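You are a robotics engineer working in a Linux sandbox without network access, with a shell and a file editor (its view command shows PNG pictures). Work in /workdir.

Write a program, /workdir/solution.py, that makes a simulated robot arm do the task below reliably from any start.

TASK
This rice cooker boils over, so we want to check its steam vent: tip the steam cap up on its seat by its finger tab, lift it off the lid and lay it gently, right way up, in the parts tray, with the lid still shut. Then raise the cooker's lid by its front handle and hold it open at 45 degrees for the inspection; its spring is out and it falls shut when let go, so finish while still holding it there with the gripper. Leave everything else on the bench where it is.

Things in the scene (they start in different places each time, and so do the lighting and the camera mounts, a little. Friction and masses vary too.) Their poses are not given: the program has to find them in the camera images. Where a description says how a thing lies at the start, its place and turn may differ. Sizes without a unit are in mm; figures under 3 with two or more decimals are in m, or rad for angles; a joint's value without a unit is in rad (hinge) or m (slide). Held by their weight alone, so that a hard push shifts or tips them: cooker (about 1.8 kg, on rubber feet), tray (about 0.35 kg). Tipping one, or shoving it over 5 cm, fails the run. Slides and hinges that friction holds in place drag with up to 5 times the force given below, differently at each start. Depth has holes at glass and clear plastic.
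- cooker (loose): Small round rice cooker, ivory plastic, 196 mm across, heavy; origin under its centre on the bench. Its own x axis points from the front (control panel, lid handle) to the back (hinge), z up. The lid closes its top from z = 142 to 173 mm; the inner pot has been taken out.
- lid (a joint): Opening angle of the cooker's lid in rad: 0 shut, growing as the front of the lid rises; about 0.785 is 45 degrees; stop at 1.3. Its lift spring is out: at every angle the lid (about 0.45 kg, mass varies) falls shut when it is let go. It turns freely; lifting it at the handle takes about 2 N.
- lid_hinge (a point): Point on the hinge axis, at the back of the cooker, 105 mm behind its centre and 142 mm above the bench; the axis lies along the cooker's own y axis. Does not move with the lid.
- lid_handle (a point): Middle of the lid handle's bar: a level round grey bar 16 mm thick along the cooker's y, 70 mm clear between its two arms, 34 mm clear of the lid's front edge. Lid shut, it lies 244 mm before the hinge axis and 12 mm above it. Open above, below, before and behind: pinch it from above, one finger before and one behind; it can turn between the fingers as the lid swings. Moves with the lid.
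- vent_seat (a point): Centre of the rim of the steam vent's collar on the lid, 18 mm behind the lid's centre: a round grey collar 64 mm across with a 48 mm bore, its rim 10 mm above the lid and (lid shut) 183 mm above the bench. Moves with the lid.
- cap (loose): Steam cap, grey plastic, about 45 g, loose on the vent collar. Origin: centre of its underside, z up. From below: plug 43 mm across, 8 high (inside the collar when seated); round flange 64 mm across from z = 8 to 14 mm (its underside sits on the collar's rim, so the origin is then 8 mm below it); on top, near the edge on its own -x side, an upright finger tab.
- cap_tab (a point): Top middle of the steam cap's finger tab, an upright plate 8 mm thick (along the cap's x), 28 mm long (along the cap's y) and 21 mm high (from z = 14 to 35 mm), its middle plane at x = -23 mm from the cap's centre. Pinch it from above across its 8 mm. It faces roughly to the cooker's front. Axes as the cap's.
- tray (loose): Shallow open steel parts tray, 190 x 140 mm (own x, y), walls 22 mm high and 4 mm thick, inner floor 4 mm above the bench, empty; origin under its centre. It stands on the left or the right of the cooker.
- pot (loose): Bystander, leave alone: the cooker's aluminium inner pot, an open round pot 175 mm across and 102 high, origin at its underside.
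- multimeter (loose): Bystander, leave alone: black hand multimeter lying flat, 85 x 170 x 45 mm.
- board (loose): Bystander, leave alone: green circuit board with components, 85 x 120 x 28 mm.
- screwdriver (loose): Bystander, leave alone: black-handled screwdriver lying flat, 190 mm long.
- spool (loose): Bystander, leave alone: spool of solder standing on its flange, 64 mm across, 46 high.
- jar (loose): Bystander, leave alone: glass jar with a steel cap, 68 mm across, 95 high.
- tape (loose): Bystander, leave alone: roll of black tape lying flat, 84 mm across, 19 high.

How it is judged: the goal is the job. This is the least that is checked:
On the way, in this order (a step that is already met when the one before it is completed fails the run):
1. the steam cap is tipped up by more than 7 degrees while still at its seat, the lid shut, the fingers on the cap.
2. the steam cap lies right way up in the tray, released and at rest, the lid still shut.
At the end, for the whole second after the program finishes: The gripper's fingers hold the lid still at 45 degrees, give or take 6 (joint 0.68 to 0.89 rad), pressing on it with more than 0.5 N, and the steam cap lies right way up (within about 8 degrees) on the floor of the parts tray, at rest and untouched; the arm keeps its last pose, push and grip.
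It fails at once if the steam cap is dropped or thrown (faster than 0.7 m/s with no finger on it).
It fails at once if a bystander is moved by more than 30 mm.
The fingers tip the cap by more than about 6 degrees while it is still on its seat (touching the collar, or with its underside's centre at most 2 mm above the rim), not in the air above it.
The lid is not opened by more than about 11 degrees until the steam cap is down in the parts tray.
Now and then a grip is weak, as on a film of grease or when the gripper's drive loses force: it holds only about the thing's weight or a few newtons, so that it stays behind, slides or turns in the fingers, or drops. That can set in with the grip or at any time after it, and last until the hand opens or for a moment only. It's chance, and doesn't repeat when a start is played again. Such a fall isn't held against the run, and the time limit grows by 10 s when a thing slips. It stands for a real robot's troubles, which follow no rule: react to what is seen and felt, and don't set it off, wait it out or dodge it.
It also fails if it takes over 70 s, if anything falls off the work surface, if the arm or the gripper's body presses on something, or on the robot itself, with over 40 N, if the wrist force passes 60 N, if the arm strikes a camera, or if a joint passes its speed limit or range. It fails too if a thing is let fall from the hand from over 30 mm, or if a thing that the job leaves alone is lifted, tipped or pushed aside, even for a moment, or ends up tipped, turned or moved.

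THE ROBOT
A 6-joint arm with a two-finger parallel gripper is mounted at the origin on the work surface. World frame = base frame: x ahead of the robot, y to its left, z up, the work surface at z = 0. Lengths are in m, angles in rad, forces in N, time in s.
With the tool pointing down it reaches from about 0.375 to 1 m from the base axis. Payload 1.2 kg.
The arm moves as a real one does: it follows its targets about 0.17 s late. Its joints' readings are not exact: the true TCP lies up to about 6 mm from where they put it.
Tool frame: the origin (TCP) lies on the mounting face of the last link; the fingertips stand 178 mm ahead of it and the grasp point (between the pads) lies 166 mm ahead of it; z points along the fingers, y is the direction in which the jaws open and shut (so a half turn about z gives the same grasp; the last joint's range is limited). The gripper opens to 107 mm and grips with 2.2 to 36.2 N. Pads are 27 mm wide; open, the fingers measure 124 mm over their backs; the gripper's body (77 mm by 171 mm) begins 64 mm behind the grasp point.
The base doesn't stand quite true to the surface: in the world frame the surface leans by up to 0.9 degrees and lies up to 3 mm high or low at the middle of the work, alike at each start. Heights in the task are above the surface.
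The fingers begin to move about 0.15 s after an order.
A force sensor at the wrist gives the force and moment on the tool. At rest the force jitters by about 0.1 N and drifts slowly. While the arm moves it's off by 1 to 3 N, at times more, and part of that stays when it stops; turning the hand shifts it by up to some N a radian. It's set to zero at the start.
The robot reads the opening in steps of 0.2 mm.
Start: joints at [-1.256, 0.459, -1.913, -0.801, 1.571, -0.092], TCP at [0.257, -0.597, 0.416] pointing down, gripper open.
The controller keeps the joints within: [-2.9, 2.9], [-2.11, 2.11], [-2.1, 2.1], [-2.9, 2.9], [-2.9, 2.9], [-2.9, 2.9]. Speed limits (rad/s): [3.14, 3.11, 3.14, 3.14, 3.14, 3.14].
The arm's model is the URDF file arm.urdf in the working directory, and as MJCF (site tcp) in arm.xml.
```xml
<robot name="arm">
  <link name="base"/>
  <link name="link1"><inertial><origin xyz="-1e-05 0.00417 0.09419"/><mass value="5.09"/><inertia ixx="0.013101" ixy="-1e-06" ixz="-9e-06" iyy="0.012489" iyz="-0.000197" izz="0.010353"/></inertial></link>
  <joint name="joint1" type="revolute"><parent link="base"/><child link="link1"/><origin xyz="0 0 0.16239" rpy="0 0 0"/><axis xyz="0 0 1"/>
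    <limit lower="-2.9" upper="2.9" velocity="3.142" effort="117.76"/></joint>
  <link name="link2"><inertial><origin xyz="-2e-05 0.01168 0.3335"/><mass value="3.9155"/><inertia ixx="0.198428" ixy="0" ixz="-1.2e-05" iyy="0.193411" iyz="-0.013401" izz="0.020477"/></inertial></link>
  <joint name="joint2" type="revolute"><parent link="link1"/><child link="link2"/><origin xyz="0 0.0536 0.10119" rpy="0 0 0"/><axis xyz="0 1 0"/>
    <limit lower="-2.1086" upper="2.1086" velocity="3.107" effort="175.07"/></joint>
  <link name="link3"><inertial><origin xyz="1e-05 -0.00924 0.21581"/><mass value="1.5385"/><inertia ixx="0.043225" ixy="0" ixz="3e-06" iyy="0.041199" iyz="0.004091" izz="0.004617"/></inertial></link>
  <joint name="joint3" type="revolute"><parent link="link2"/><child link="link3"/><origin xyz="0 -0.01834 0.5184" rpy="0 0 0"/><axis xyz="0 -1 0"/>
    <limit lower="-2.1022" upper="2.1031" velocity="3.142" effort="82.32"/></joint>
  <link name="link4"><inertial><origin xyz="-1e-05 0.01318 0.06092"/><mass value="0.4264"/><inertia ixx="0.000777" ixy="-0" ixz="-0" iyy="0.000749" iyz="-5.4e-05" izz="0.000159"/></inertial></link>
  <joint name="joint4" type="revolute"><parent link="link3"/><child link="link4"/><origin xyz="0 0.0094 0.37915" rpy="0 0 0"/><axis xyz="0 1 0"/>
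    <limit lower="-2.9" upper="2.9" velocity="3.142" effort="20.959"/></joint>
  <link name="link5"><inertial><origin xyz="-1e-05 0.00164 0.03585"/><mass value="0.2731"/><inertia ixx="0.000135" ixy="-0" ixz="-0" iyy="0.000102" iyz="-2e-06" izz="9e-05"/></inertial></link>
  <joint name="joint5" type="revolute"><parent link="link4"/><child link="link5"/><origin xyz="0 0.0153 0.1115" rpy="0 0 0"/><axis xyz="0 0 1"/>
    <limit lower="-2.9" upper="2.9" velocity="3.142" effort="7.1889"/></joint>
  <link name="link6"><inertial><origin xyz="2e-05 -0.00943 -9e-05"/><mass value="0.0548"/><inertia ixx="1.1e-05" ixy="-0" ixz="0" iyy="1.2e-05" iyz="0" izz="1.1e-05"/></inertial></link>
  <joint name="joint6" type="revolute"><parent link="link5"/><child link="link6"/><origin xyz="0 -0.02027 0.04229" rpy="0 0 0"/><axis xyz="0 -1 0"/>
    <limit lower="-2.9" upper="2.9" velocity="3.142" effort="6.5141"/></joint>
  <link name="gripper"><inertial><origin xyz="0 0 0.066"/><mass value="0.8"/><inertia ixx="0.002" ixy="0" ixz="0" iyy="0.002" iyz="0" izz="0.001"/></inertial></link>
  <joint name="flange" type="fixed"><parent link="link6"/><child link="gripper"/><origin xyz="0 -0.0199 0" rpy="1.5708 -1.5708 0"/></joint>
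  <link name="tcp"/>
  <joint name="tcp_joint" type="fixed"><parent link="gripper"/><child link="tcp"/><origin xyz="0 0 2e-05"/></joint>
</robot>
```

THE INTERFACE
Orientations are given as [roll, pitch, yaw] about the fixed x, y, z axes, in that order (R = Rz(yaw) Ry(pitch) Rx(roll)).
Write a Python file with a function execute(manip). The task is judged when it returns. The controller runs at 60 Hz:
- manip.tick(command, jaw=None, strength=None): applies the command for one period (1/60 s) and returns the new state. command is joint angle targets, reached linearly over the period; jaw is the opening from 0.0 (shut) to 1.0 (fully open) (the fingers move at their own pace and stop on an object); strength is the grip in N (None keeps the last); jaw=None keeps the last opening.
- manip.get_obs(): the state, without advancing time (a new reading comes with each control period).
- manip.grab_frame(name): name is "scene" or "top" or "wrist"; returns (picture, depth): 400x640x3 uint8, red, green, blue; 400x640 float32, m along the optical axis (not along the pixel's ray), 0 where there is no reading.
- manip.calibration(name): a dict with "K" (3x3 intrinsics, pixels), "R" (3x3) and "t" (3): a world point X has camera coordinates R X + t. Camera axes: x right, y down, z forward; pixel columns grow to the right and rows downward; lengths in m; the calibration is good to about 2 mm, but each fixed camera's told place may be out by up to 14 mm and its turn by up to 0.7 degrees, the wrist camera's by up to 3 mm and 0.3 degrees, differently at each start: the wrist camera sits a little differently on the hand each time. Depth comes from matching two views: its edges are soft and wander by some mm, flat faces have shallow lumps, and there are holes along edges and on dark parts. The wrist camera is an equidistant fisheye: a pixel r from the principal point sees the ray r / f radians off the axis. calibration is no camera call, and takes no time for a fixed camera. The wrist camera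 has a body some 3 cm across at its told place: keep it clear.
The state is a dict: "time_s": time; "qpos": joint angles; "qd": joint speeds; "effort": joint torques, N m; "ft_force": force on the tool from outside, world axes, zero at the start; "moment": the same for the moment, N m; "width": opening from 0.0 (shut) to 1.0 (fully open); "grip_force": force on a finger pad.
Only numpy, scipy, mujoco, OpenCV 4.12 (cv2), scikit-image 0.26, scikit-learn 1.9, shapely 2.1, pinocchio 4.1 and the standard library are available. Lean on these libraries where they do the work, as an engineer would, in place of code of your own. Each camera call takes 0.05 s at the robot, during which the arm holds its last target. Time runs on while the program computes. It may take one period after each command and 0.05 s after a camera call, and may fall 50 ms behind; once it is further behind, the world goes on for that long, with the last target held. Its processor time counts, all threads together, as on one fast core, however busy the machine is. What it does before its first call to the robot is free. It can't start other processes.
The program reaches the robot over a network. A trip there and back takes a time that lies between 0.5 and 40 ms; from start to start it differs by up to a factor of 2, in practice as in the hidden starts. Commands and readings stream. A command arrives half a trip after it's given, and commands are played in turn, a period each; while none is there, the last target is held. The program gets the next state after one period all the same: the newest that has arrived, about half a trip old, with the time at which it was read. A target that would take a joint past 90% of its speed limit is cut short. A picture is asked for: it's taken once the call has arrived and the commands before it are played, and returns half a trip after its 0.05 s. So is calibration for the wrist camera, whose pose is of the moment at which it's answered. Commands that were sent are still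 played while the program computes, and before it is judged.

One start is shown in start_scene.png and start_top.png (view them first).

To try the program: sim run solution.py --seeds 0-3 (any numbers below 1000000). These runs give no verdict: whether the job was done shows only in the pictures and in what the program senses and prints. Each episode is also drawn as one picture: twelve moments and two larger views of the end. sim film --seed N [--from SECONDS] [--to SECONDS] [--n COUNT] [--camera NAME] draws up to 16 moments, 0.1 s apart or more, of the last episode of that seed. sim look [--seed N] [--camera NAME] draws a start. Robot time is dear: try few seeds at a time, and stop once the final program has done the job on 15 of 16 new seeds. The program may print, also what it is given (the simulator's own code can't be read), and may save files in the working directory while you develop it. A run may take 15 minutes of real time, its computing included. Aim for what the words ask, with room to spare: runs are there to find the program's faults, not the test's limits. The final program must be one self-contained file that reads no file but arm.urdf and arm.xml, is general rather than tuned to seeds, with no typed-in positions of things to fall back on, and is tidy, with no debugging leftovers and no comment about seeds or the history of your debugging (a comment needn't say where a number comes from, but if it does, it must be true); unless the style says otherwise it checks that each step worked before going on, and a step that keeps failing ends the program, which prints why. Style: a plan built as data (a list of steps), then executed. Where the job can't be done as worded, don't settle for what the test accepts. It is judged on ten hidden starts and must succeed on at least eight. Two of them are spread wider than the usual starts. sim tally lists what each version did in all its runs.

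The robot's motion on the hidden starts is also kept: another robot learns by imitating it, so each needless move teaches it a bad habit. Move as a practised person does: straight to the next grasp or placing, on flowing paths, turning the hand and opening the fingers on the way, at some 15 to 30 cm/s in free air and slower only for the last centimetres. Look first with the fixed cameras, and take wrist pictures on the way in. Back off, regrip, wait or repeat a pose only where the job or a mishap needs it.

View /workdir/start_scene.png

View /workdir/start_top.png

```bash
cd /workdir; ls -la; cat arm.xml; sim --help; nproc; python --version
```

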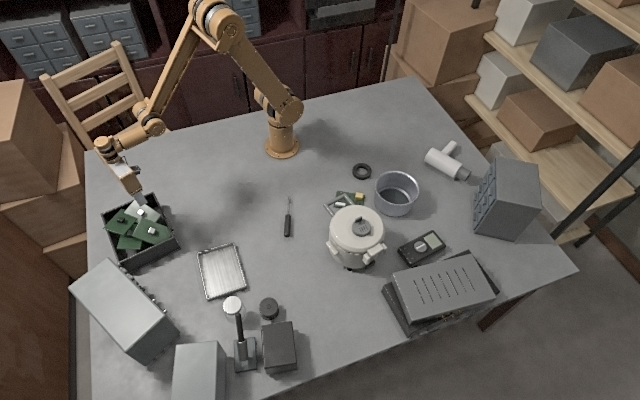

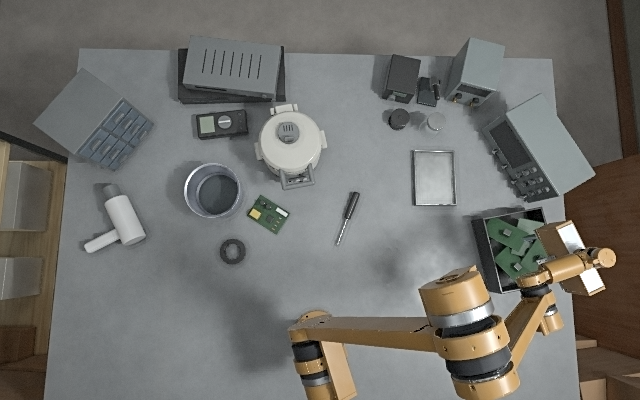

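```text
total 728
drwxr-xr-x  3 agent agent   4096 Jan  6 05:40 .
drwxr-xr-x 23 root  root    4096 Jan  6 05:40 ..
-rw-r--r--  1 agent agent   3036 Jan  1  1970 arm.urdf
-rw-r--r--  1 agent agent   2072 Jan  1  1970 arm.xml
drwxr-xr-x  2 agent agent   4096 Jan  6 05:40 pics
-rw-r--r--  1 agent agent 374252 Jan  1  1970 start_scene.png
-rw-r--r--  1 agent agent 345646 Jan  1  1970 start_top.png
<mujoco model="arm">
  <compiler angle="radian" eulerseq="XYZ"/>
  <worldbody>
    <body name="link1" pos="0 0 0.16239" euler="0 0 0">
      <joint name="joint1" axis="0 0 1" range="-2.9 2.9" armature="2.62"/>
      <inertial pos="-1e-05 0.00417 0.09419" mass="5.09" fullinertia="0.013101 0.012489 0.010353 -1e-06 -9e-06 -0.000197"/>
      <body name="link2" pos="0 0.0536 0.10119" euler="0 0 0">
        <joint name="joint2" axis="0 1 0" range="-2.1086 2.1086" armature="6.61"/>
        <inertial pos="-2e-05 0.01168 0.3335" mass="3.9155" fullinertia="0.198428 0.193411 0.020477 0 -1.2e-05 -0.013401"/>
        <body name="link3" pos="0 -0.01834 0.5184" euler="0 0 0">
          <joint name="joint3" axis="0 -1 0" range="-2.1022 2.1031" armature="0.94"/>
          <inertial pos="1e-05 -0.00924 0.21581" mass="1.5385" fullinertia="0.043225 0.041199 0.004617 0 3e-06 0.004091"/>
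          <body name="link4" pos="0 0.0094 0.37915" euler="0 0 0">
            <joint name="joint4" axis="0 1 0" range="-2.9 2.9" armature="0.122"/>
            <inertial pos="-1e-05 0.01318 0.06092" mass="0.4264" fullinertia="0.000777 0.000749 0.000159 -0 -0 -5.4e-05"/>
            <body name="link5" pos="0 0.0153 0.1115" euler="0 0 0">
              <joint name="joint5" axis="0 0 1" range="-2.9 2.9" armature="0.0224"/>
              <inertial pos="-1e-05 0.00164 0.03585" mass="0.2731" fullinertia="0.000135 0.000102 9e-05 -0 -0 -2e-06"/>
              <body name="link6" pos="0 -0.02027 0.04229" euler="0 0 0">
                <joint name="joint6" axis="0 -1 0" range="-2.9 2.9" armature="0.013"/>
                <inertial pos="2e-05 -0.00943 -9e-05" mass="0.0548" fullinertia="1.1e-05 1.2e-05 1.1e-05 -0 0 0"/>
                <body name="gripper" pos="0 -0.0199 0" euler="1.5708 -1.5708 0">
                  <inertial pos="0 0 0.066" mass="0.8" diaginertia="0.002 0.002 0.001"/>
                  <site name="tcp" pos="0 0 2e-05"/>
                </body>
              </body>
            </body>
          </body>
        </body>
      </body>
    </body>
  </worldbody>
</mujoco>usage: sim [-h] {run,look,film,tally} ...

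positional arguments:
  {run,look,film,tally}

options:
  -h, --help            show this help message and exit
4
Python 3.13.15
```

```bash
cd /workdir; sim run --help; sim look --help; sim film --help; sim tally --help; ls pics; sim look --seed 1; sim look --seed 2 --camera wrist
```

```text
usage: sim run [-h] [--seeds SEEDS] [--film] program

positional arguments:
  program

options:
  -h, --help     show this help message and exit
  --seeds SEEDS
  --film
usage: sim look [-h] [--seed SEED] [--camera CAMERA]

options:
  -h, --help       show this help message and exit
  --seed SEED
  --camera CAMERA
usage: sim film [-h] [--seed SEED] [--from START] [--to STOP] [--n N]
                [--camera CAMERA]

options:
  -h, --help       show this help message and exit
  --seed SEED
  --from START
  --to STOP
  --n N
  --camera CAMERA
usage: sim tally [-h] [program]

positional arguments:
  program

options:
  -h, --help  show this help message and exit
picture: /workdir/pics/look_1.png
picture: /workdir/pics/look_2.png
```

View /workdir/pics/look_1.png

View /workdir/pics/look_2.png

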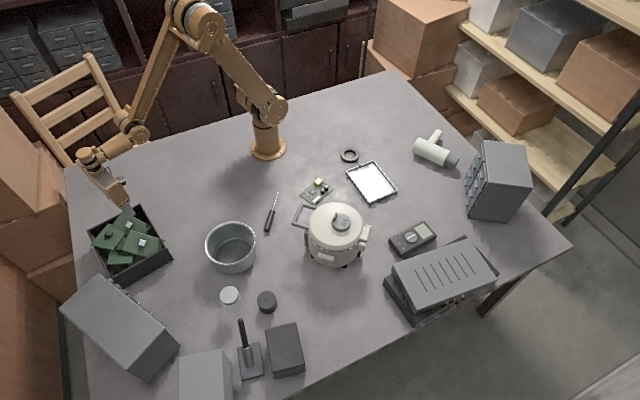

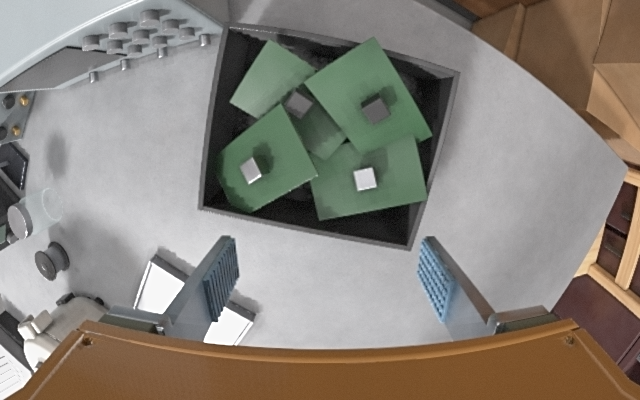

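```bash
cd /workdir; mkdir -p data; cat > grab.py <<'E'
import numpy as np, pickle, os, time
def execute(m):
    o=m.get_obs(); d={'obs':o}
    for n in ('top','scene','wrist'):
        d[n]=(m.grab_frame(n), m.calibration(n))
    i=0
    while os.path.exists(f'data/s{i}.pkl'): i+=1
    pickle.dump(d,open(f'data/s{i}.pkl','wb'))
    print(i,o, m.get_obs()['time_s'])
    for n in ('top','scene','wrist'): print(n,d[n][1])
E
sim run grab.py --seeds 0-1; ls data pics
```

```text
seed 0: ran (1.52 s)
  peaks (forces smoothed over 0.04 s; joint_speed as a share of its limit): {'wrist_N': 0.02, 'joint_speed': 0.0}
  printed:
    1 {'time_s': 0.0, 'qpos': array([-1.25640453,  0.45912205, -1.91326937, -0.80003927,  1.57080414,
           -0.09241523]), 'qd': array([ 0.00057376, -0.00046137, -0.0015232 , -0.0014722 , -0.00123633,
            0.0001213 ]), 'effort': array([-9.11028977e-02, -2.09659358e+01,  8.13265486e+00, -1.94974790e+00,
           -4.08829733e-03,  2.62879710e-03]), 'ft_force': array([0., 0., 0.]), 'moment': array([-3.31880242e-05, -4.66966104e-04,  2.82472653e-04]), 'grip_force': 0.0, 'width': 1.0008242787560884} 0.2167
    top {'K': array([[387.11239458,   0.        , 318.49609738],
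           [  0.        , 387.11239458, 197.45222926],
           [  0.        ,   0.        ,   1.        ]]), 'R': array([[-0.01301274, -0.99991382,  0.0017384 ],
           [-0.98798518,  0.0125897 , -0.15403502],
           [ 0.15399986, -0.00372193, -0.98806386]]), 't': array([0.01537596, 0.46863208, 1.21508032])}
    scene {'K': array([[384.72027678,   0.        , 316.69906881],
           [  0.        , 384.72027678, 196.70252526],
           [  0.        ,   0.        ,   1.        ]]), 'R': array([[ 0.41351945,  0.91045673,  0.00837841],
           [ 0.73970991, -0.33057429, -0.58613129],
           [-0.53087749,  0.24857428, -0.81017277]]), 't': array([-0.20636964, -0.22228926,  1.77345003])}
    wrist {'K': array([[309.70691629,   0.        , 323.39909809],
           [  0.        , 309.70691629, 197.96647023],
           [  0.        ,   0.        ,   1.        ]]), 'R': array([[-9.18261926e-01, -3.95972887e-01,  7.12441748e-04],
           [-3.77865666e-01,  8.76806274e-01,  2.97368956e-01],
           [-1.18374718e-01,  2.72793383e-01, -9.54762377e-01]]), 't': array([0.00124548, 0.58216709, 0.59514104])}
seed 1: ran (1.49 s)
  peaks (forces smoothed over 0.04 s; joint_speed as a share of its limit): {'wrist_N': 0.02, 'joint_speed': 0.0}
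  printed:
    0 {'time_s': 0.0, 'qpos': array([-1.25639734,  0.45912864, -1.9132794 , -0.80004643,  1.57080617,
           -0.0923962 ]), 'qd': array([-1.17846353e-04,  2.61612638e-05, -1.37569094e-03, -1.09758466e-03,
            6.88198566e-04,  9.93947948e-04]), 'effort': array([-8.96536692e-02, -2.09746993e+01,  8.13596250e+00, -1.94875543e+00,
            3.29664847e-03,  6.17901052e-03]), 'ft_force': array([0., 0., 0.]), 'moment': array([0.0054124 , 0.00360806, 0.00203945]), 'grip_force': 0.0, 'width': 1.0008242787560884} 0.1917
    top {'K': array([[387.11239458,   0.        , 318.49609738],
           [  0.        , 387.11239458, 197.45222926],
           [  0.        ,   0.        ,   1.        ]]), 'R': array([[-0.0196174 , -0.99976964, -0.00870763],
           [-0.98636345,  0.02077632, -0.16326507],
           [ 0.16340837,  0.00538605, -0.98654381]]), 't': array([0.04367807, 0.45480197, 1.22918804])}
    scene {'K': array([[384.72027678,   0.        , 316.69906881],
           [  0.        , 384.72027678, 196.70252526],
           [  0.        ,   0.        ,   1.        ]]), 'R': array([[ 0.43454624,  0.90056492,  0.0123446 ],
           [ 0.72462481, -0.34144499, -0.59861023],
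           [-0.53487237,  0.26906903, -0.80094532]]), 't': array([-0.22489243, -0.23031367,  1.74461629])}
    wrist {'K': array([[309.70691629,   0.        , 323.39909809],
           [  0.        , 309.70691629, 197.96647023],
           [  0.        ,   0.        ,   1.        ]]), 'R': array([[-9.18261843e-01, -3.95973078e-01,  7.13247722e-04],
           [-3.77865644e-01,  8.76806326e-01,  2.97368831e-01],
           [-1.18375431e-01,  2.72792939e-01, -9.54762415e-01]]), 't': array([0.00124564, 0.5821673 , 0.59514087])}
2 run
data:
s0.pkl
s1.pkl

pics:
look_1.png
look_2.png
```

```bash
cd /workdir; mv data/s0.pkl data/t; mv data/s1.pkl data/s0.pkl; mv data/t data/s1.pkl; cat > grab.py <<'E'
import numpy as np, pickle, os, time
def execute(m):
    o=m.get_obs(); d={'obs':o}
    for n in ('top','scene','wrist'):
        d[n]=(m.grab_frame(n), m.calibration(n))
    pickle.dump(d,open(f'data/new.pkl','wb'))
E
for s in 2 3 4 5 6 7 8 9 10 11; do sim run grab.py --seeds $s >/dev/null; mv data/new.pkl data/s$s.pkl; done
cat > v.py <<'E'
import numpy as np,pickle,cv2
ims=[];hs=[]
for i in range(12):
    d=pickle.load(open(f'data/s{i}.pkl','rb'))
    (im,z),c=d['top']
    ims.append(im[20:320,100:560,::-1])
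    v,u=np.indices(z.shape);K=c['K']
    P=np.stack([(u-K[0,2])/K[0,0]*z,(v-K[1,2])/K[1,1]*z,z],-1)
    W=(P-c['t'])@c['R']
    h=cv2.applyColorMap(np.clip((W[...,2]+.02)/.22*255,0,255).astype('u1'),cv2.COLORMAP_TURBO);h[z==0]=0
    hs.append(h[20:320,100:560])
g=lambda a:np.vstack([np.hstack(a[i:i+4]) for i in (0,4,8)])
cv2.imwrite('a.png',g(ims));cv2.imwrite('b.png',g(hs))
print(-c['R'].T@c['t'])
E
python v.py
```

View /workdir/a.png

View /workdir/b.png

```text
[0.25527245 0.01669104 1.30115579]
```

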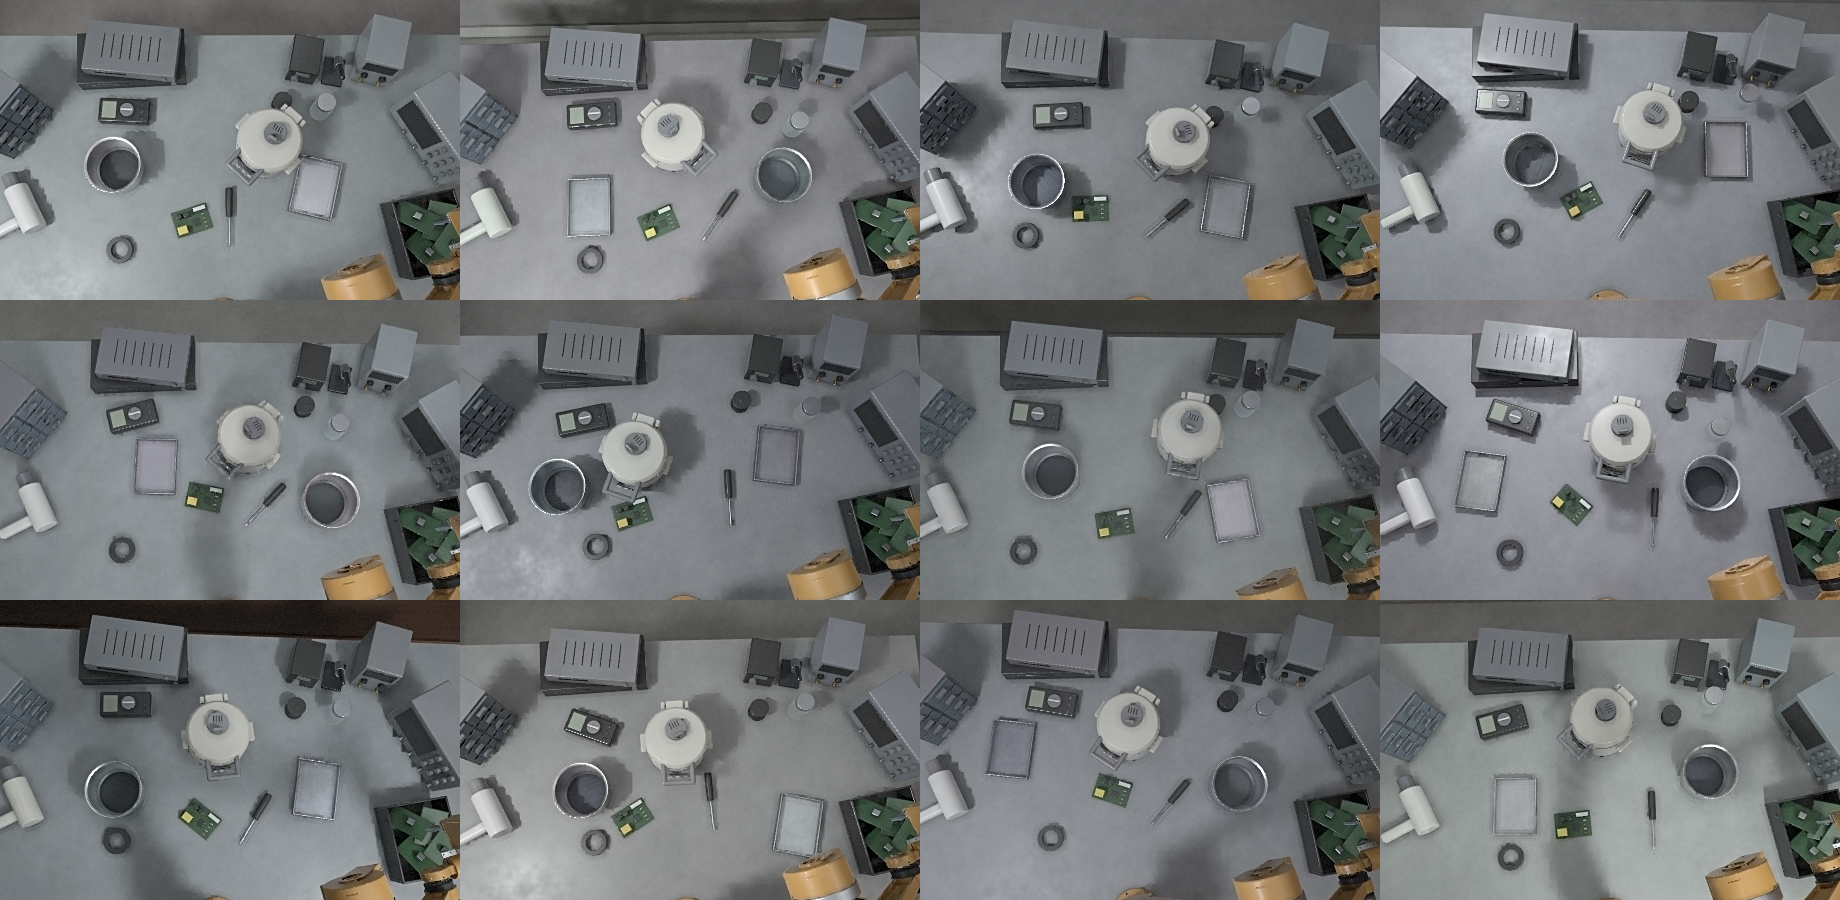

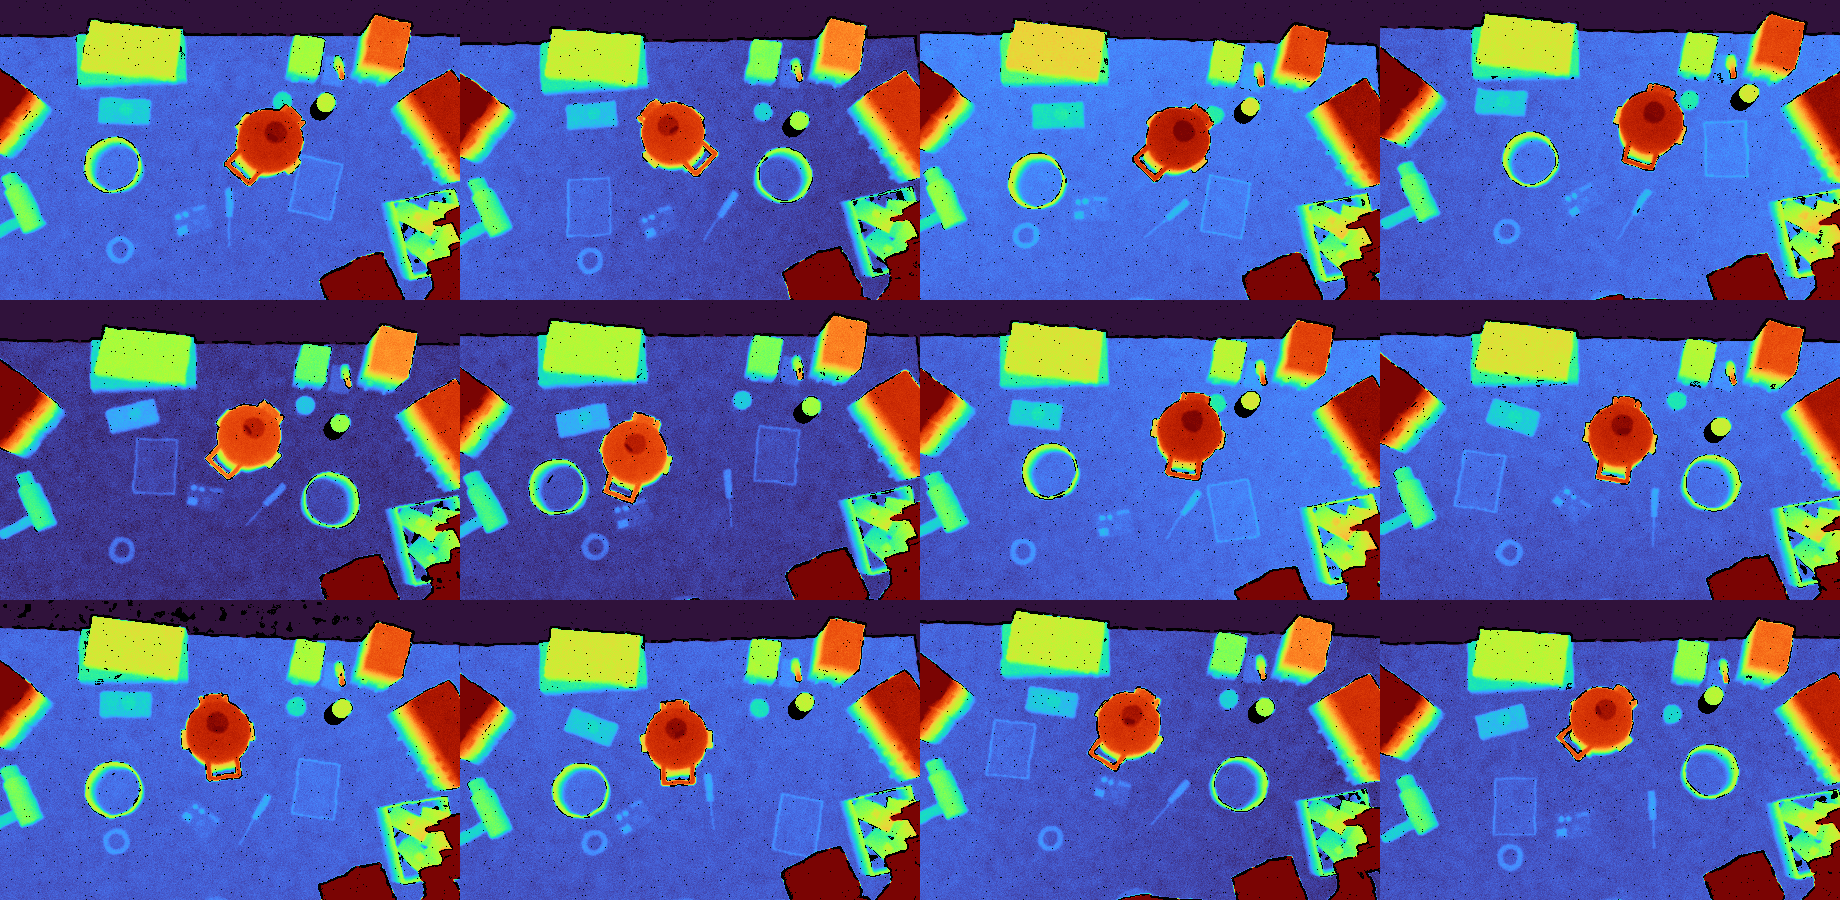

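```bash
cd /workdir; cat > per.py <<'E'
import numpy as np, cv2
from scipy import ndimage
CELL=0.004
GRID_ORIGIN=np.array([0.2,-0.7]); GRID_SHAPE=(210,350)
def pinhole_cloud(depth,cal):
    K=cal['K']; v,u=np.nonzero(depth>0); z=depth[v,u]
    P=np.stack([(u-K[0,2])/K[0,0]*z,(v-K[1,2])/K[1,1]*z,z],-1)
    return (P-cal['t'])@cal['R']
def fit_plane(P,bands):
    c=np.array([0,0,np.median(P[:,2])]); A=np.c_[P[:,:2],np.ones(len(P))]
    for b in bands:
        k=np.abs(P[:,2]-A@c)<b
        c=np.linalg.lstsq(A[k],P[k,2],rcond=None)[0]
    return c
def level(P):
    near=P[(np.abs(P[:,2])<0.05)&(P[:,0]>0.2)&(P[:,0]<0.9)&(np.abs(P[:,1])<0.55)][::7]
    c=fit_plane(near,(0.02,0.01,0.005,0.004))
    Q=P.copy(); Q[:,2]-=P[:,:2]@c[:2]+c[2]
    return Q,c
def height_map(P):
    ij=np.round((P[:,:2]-GRID_ORIGIN)/CELL).astype(int)
    k=(ij>=0).all(1)&(ij<GRID_SHAPE).all(1)&(P[:,2]<0.35)
    H=np.full(GRID_SHAPE,-np.inf,np.float32); np.maximum.at(H,tuple(ij[k].T),P[k,2])
    H[np.isinf(H)]=np.nan
    return H
def stencil(half):
    n=int(half/CELL); return np.mgrid[-n:n+1,-n:n+1]*CELL
def find_cooker(P,H):
    x,y=stencil(0.14); r=np.hypot(x,y)
    disc=r<0.085; ring=(r>0.112)&(r<0.135)
    lid=((H>0.15)&(H<0.215)).astype('f4'); tall=(H>0.12).astype('f4')
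    s=cv2.filter2D(lid,-1,disc/disc.sum())-cv2.filter2D(tall,-1,ring/ring.sum())
    s=cv2.GaussianBlur(s,(0,0),1.5)
    ij=np.unravel_index(s.argmax(),s.shape); c=GRID_ORIGIN+np.array(ij)*CELL
    for _ in range(4):
        k=(np.hypot(*(P[:,:2]-c).T)<0.1)&(P[:,2]>0.158)
        c=P[k,:2].mean(0)
    d=P[:,:2]-c; r=np.hypot(*d.T)
    k=(r>0.128)&(r<0.16)&(P[:,2]>0.13)&(P[:,2]<0.175)
    a=np.arctan2(d[k,1],d[k,0])
    near=np.cos(a[:,None]-a)>np.cos(0.5)
    u=-d[k][np.cos(a-a[near.sum(1).argmax()])>np.cos(0.7)].mean(0)
    s2=s.copy(); s2[max(ij[0]-25,0):ij[0]+25,ij[1]-25:ij[1]+25]=0
    return c,np.arctan2(u[1],u[0]),s.max(),s2.max()
def find_tray(H):
    seen=np.isfinite(H)&(H<0.06)
    h=np.where(seen,H,0).astype('f4')
    rim=np.where(seen,np.clip(cv2.morphologyEx(h,cv2.MORPH_TOPHAT,np.ones((7,7))),0,0.012),0.002).astype('f4')
    lump=np.clip(np.nan_to_num(H,nan=0.006)-0.006,0,0.012).astype('f4')
    x,y=stencil(0.135); best=[]
    for yaw in np.radians(np.arange(-90,90,4)):
        c,s=np.cos(yaw),np.sin(yaw)
        d=np.maximum(np.abs(c*x+s*y)-0.093,np.abs(c*y-s*x)-0.068)
        wall=np.abs(d)<0.004; side=(np.abs(d)>0.01)&(np.abs(d)<0.018); floor=d<-0.015
        sc=cv2.filter2D(rim,-1,wall/wall.sum()-side/side.sum())-cv2.filter2D(lump,-1,floor/floor.sum())
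        ij=np.unravel_index(sc.argmax(),sc.shape); best.append((sc[ij],yaw,GRID_ORIGIN+np.array(ij)*CELL,sc))
    b=max(best,key=lambda b:b[0]); M=np.max([b[3] for b in best],0); ij=np.unravel_index(M.argmax(),M.shape)
    M[max(ij[0]-20,0):ij[0]+20,ij[1]-20:ij[1]+20]=0
    return b[2],b[1],b[0],M.max()
if __name__=='__main__':
    import pickle,time
    for i in range(12):
        d=pickle.load(open(f'data/s{i}.pkl','rb')); t=time.process_time()
        (im,z),c=d['top']; P,pl=level(pinhole_cloud(z,c)); H=height_map(P)
        ck=find_cooker(P,H); tr=find_tray(H)
        (im,z),c=d['scene']; P2,pl2=level(pinhole_cloud(z,c));H2=height_map(P2); ck2=find_cooker(P2,H2)
        np.set_printoptions(precision=3,suppress=True)
        print(i,pl,np.hstack(ck),np.hstack(tr),round(np.hypot(*(ck[0]-tr[0])),3),np.hstack(ck2)[:3],round(time.process_time()-t,2))
E
python per.py
```

```text
0 [0.003 0.001 0.004] [ 0.556 -0.14  -0.803  0.889  0.635] [ 0.436 -0.308 -0.244  0.006  0.002] 0.206 [ 0.561 -0.145 -0.71 ] 1.03
1 [ 0.003  0.011 -0.002] [0.569 0.049 0.816 0.892 0.527] [0.368 0.332 0.035 0.006 0.002] 0.347 [0.606 0.025 0.652] 1.06
2 [0.009 0.002 0.007] [ 0.573 -0.101 -0.822  0.89   0.59 ] [ 0.388 -0.28  -0.175  0.006  0.002] 0.257 [ 0.58  -0.101 -0.764] 1.04
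3 [ 0.004 -0.009  0.007] [ 0.597 -0.122 -0.291  0.892  0.728] [ 0.552 -0.392  0.035  0.006  0.002] 0.273 [ 0.618 -0.123 -0.322] 1.06
4 [ 0.001  0.    -0.009] [ 0.568 -0.059 -0.773  0.893  0.631] [ 0.504  0.248 -0.035  0.006  0.002] 0.314 [ 0.59  -0.07  -0.694] 1.07
5 [ 0.005  0.    -0.008] [ 0.513  0.143 -0.352  0.901  0.648] [ 0.528 -0.32  -0.105  0.006  0.002] 0.463 [ 0.663 -0.674 -0.043] 1.02
6 [ 0.007 -0.009  0.005] [ 0.588 -0.141 -0.134  0.893  0.643] [ 0.364 -0.304  0.175  0.006  0.002] 0.277 [ 0.62  -0.147 -0.184] 1.12
7 [ 0.013 -0.001 -0.001] [ 0.567 -0.026 -0.159  0.883  0.617] [ 0.444  0.428 -0.105  0.006  0.003] 0.471 [ 0.585 -0.025 -0.186] 1.05
8 [ 0.005 -0.001  0.003] [0.579 0.005 0.172 0.895 0.725] [ 0.436 -0.328 -0.105  0.006  0.002] 0.362 [ 0.617 -0.001  0.09 ] 1.07
9 [ 0.006 -0.002  0.001] [0.578 0.025 0.026 0.894 0.547] [ 0.312 -0.364 -0.244  0.005  0.002] 0.471 [ 0.584  0.021 -0.029] 1.06
10 [ 0.003  0.009 -0.003] [ 0.584  0.043 -0.598  0.901  0.65 ] [ 0.528  0.44  -0.105  0.006  0.002] 0.401 [ 0.614  0.047 -0.581] 1.11
11 [-0.002 -0.001  0.002] [ 0.615  0.023 -0.83   0.872  0.635] [0.36  0.316 0.035 0.005 0.003] 0.388 [ 0.655 -0.675  0.073] 1.03
```

```bash
cd /workdir; cat > probe.py <<'E'
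import numpy as np, mujoco, pickle, os, time
from scipy.spatial.transform import Rotation as Rot
E
sed '/^if __name__/,$d' per.py >> probe.py; cat >> probe.py <<'E'
M=mujoco.MjModel.from_xml_path('arm.xml'); D=mujoco.MjData(M)
def fk(q):
    D.qpos[:]=q; mujoco.mj_kinematics(M,D); R=D.site_xmat[0].reshape(3,3).copy()
    return D.site_xpos[0]+0.166*R[:,2],R
def ik(p,R,q):
    q=q.copy(); J=np.zeros((6,6))
    for _ in range(20):
        a,B=fk(q); e=np.r_[p-a,Rot.from_matrix(R@B.T).as_rotvec()]
        if np.abs(e).max()<1e-5: break
        mujoco.mj_comPos(M,D); mujoco.mj_jac(M,D,J[:3],J[3:],a,M.site_bodyid[0]); q+=np.linalg.solve(J,e)
    return q
def down(a):
    y=np.array([np.cos(a),np.sin(a),0]); z=np.array([0,0,-1.]); return np.c_[np.cross(y,z),y,z]
def execute(m):
    o=m.get_obs(); q=o['qpos'].copy(); out={'log':[],'pics':[]}
    (im,z),c=m.grab_frame('top'),m.calibration('top'); out['top']=((im,z),c)
    P,pl=level(pinhole_cloud(z,c)); H=height_map(P); ck,yaw,_,_=find_cooker(P,H); tr=find_tray(H)
    p,R=fk(q); a0=np.arctan2(R[1,1],R[0,1]); S={'q':q,'p':p,'a':a0}
    def go(p1,a1,T,jaw,bulge=0):
        p0,a0=S['p'],S['a']
        for t in np.arange(1,int(T*60)+1)/int(T*60):
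            s=t**3*(10-15*t+6*t*t)
            S['q']=ik(p0+(p1-p0)*s+[0,0,bulge*4*s*(1-s)],down(a0+(a1-a0)*s),S['q'])
            o=m.tick(S['q'],jaw=jaw); out['log'].append((S['q'],o))
        S['p'],S['a']=p1,a1
    def pic(wait):
        for _ in range(wait): out['log'].append((S['q'],m.tick(S['q'])))
        o0=m.get_obs(); f=m.grab_frame('wrist'); o1=m.get_obs(); c=m.calibration('wrist'); o2=m.get_obs()
        out['pics'].append((f,c,o0,o1,o2)); print(o0['time_s'],o1['time_s'],o2['time_s'])
    u=np.array([np.cos(yaw),np.sin(yaw)])
    a=yaw+(np.pi if (a0-yaw)+np.arctan2(ck[1],ck[0])+1.16>np.pi/2+0.3 else 0)
    print(ck,yaw,a0,a)
    tab=np.r_[ck-0.005*u,0.203]
    go(tab+[0,0,0.10],a,3.5,0.35,0.03); pic(0); pic(30)
    go(tab+[0,0,0.06],a,0.7,0.35); pic(30)
    hd=np.r_[ck-0.139*u,0.154]
    go(hd+[0,0,0.11],a,1.2,0.45); pic(30)
    go(hd+[0,0,0.07],a,0.7,0.45); pic(30)
    go(np.r_[tr[0],0.25],a,2,0.1,0.06); pic(30)
    print(S['q'])
    out['ck']=(ck,yaw,tr)
    pickle.dump(out,open('data/new.pkl','wb'))
E
for s in 0 1; do sim run probe.py --seeds $s; mv data/new.pkl data/p$s.pkl; done
cat > v.py <<'E'
import numpy as np,pickle,cv2
from probe import *
def fish(z,c):
    K=c['K'];v,u=np.indices(z.shape);x=(u-K[0,2])/K[0,0];y=(v-K[1,2])/K[1,1];th=np.hypot(x,y);k=np.tan(th)/np.maximum(th,1e-9)
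    return (np.stack([x*k*z,y*k*z,z],-1)-c['t'])@c['R']
rows=[]
for i in (0,1):
    d=pickle.load(open(f'data/p{i}.pkl','rb')); a=[];b=[]
    for j in (2,4,5):
        (im,z),c,o0,o1,o2=d['pics'][j]; W=fish(z,c)
        lo,hi=((.15,.23),(.1,.2),(-.01,.05))[(2,4,5).index(j)]
        h=cv2.applyColorMap(np.clip((W[...,2]-lo)/(hi-lo)*255,0,255).astype('u1'),cv2.COLORMAP_TURBO);h[z==0]=0
        a.append(im[...,::-1]);b.append(h)
        p,R=fk(o2['qpos']); print(np.round(R.T@(-c['R'].T@c['t']-p),5),np.round(Rot.from_matrix(R.T@c['R'].T).as_rotvec(),5))
    rows+=[np.hstack(a),np.hstack(b)]
cv2.imwrite('a.png',np.vstack(rows))
E
python v.py
```

View /workdir/a.png

```text
seed 0: ran (12.99 s, 0.5 s of it while the program computed)
  peaks (forces smoothed over 0.04 s; joint_speed as a share of its limit): {'wrist_N': 0.83, 'joint_speed': 0.17}
  printed:
    [ 0.55570772 -0.14039489] -0.8028217807744878 -2.7347894331261378 -0.8028217807744878
    4.0583 4.125 4.15
    4.65 4.7167 4.7333
    5.9333 6.0 6.025
    7.725 7.7917 7.8083
    9.0083 9.075 9.0917
    11.5917 11.6667 11.6833
    [-0.72758151  0.29290293 -2.20690736 -0.92901763  1.57079605 -1.49555972]
seed 0 drawn, picture: /workdir/pics/film_13_0.png
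1 run
seed 1: ran (12.86 s, 0.47 s of it while the program computed)
  peaks (forces smoothed over 0.04 s; joint_speed as a share of its limit): {'wrist_N': 1.16, 'joint_speed': 0.36}
  printed:
    [0.56901917 0.04923259] 0.8157316903134421 -2.7348012698001485 0.8157316903134421
    4.025 4.0833 4.1
    4.6 4.6667 4.675
    5.875 5.9333 5.9417
    7.6417 7.7083 7.7167
    8.9167 8.9833 8.9917
    11.4917 11.55 11.5583
    [ 0.61273578  0.23705809 -2.29694074 -0.9632061   1.57079707 -1.77379591]
seed 1 drawn, picture: /workdir/pics/film_14_1.png
1 run
[ 0.08289 -0.00178 -0.14577] [-0.23645 -0.23505  1.5577 ]
[ 0.08289 -0.00178 -0.14577] [-0.23646 -0.23504  1.55771]
[ 0.08288 -0.00177 -0.14577] [-0.23646 -0.23504  1.5577 ]
[ 0.08289 -0.00178 -0.14577] [-0.23644 -0.23502  1.55771]
[ 0.08289 -0.00178 -0.14579] [-0.23646 -0.23504  1.55772]
[ 0.08289 -0.00177 -0.14577] [-0.23645 -0.23504  1.55771]
```

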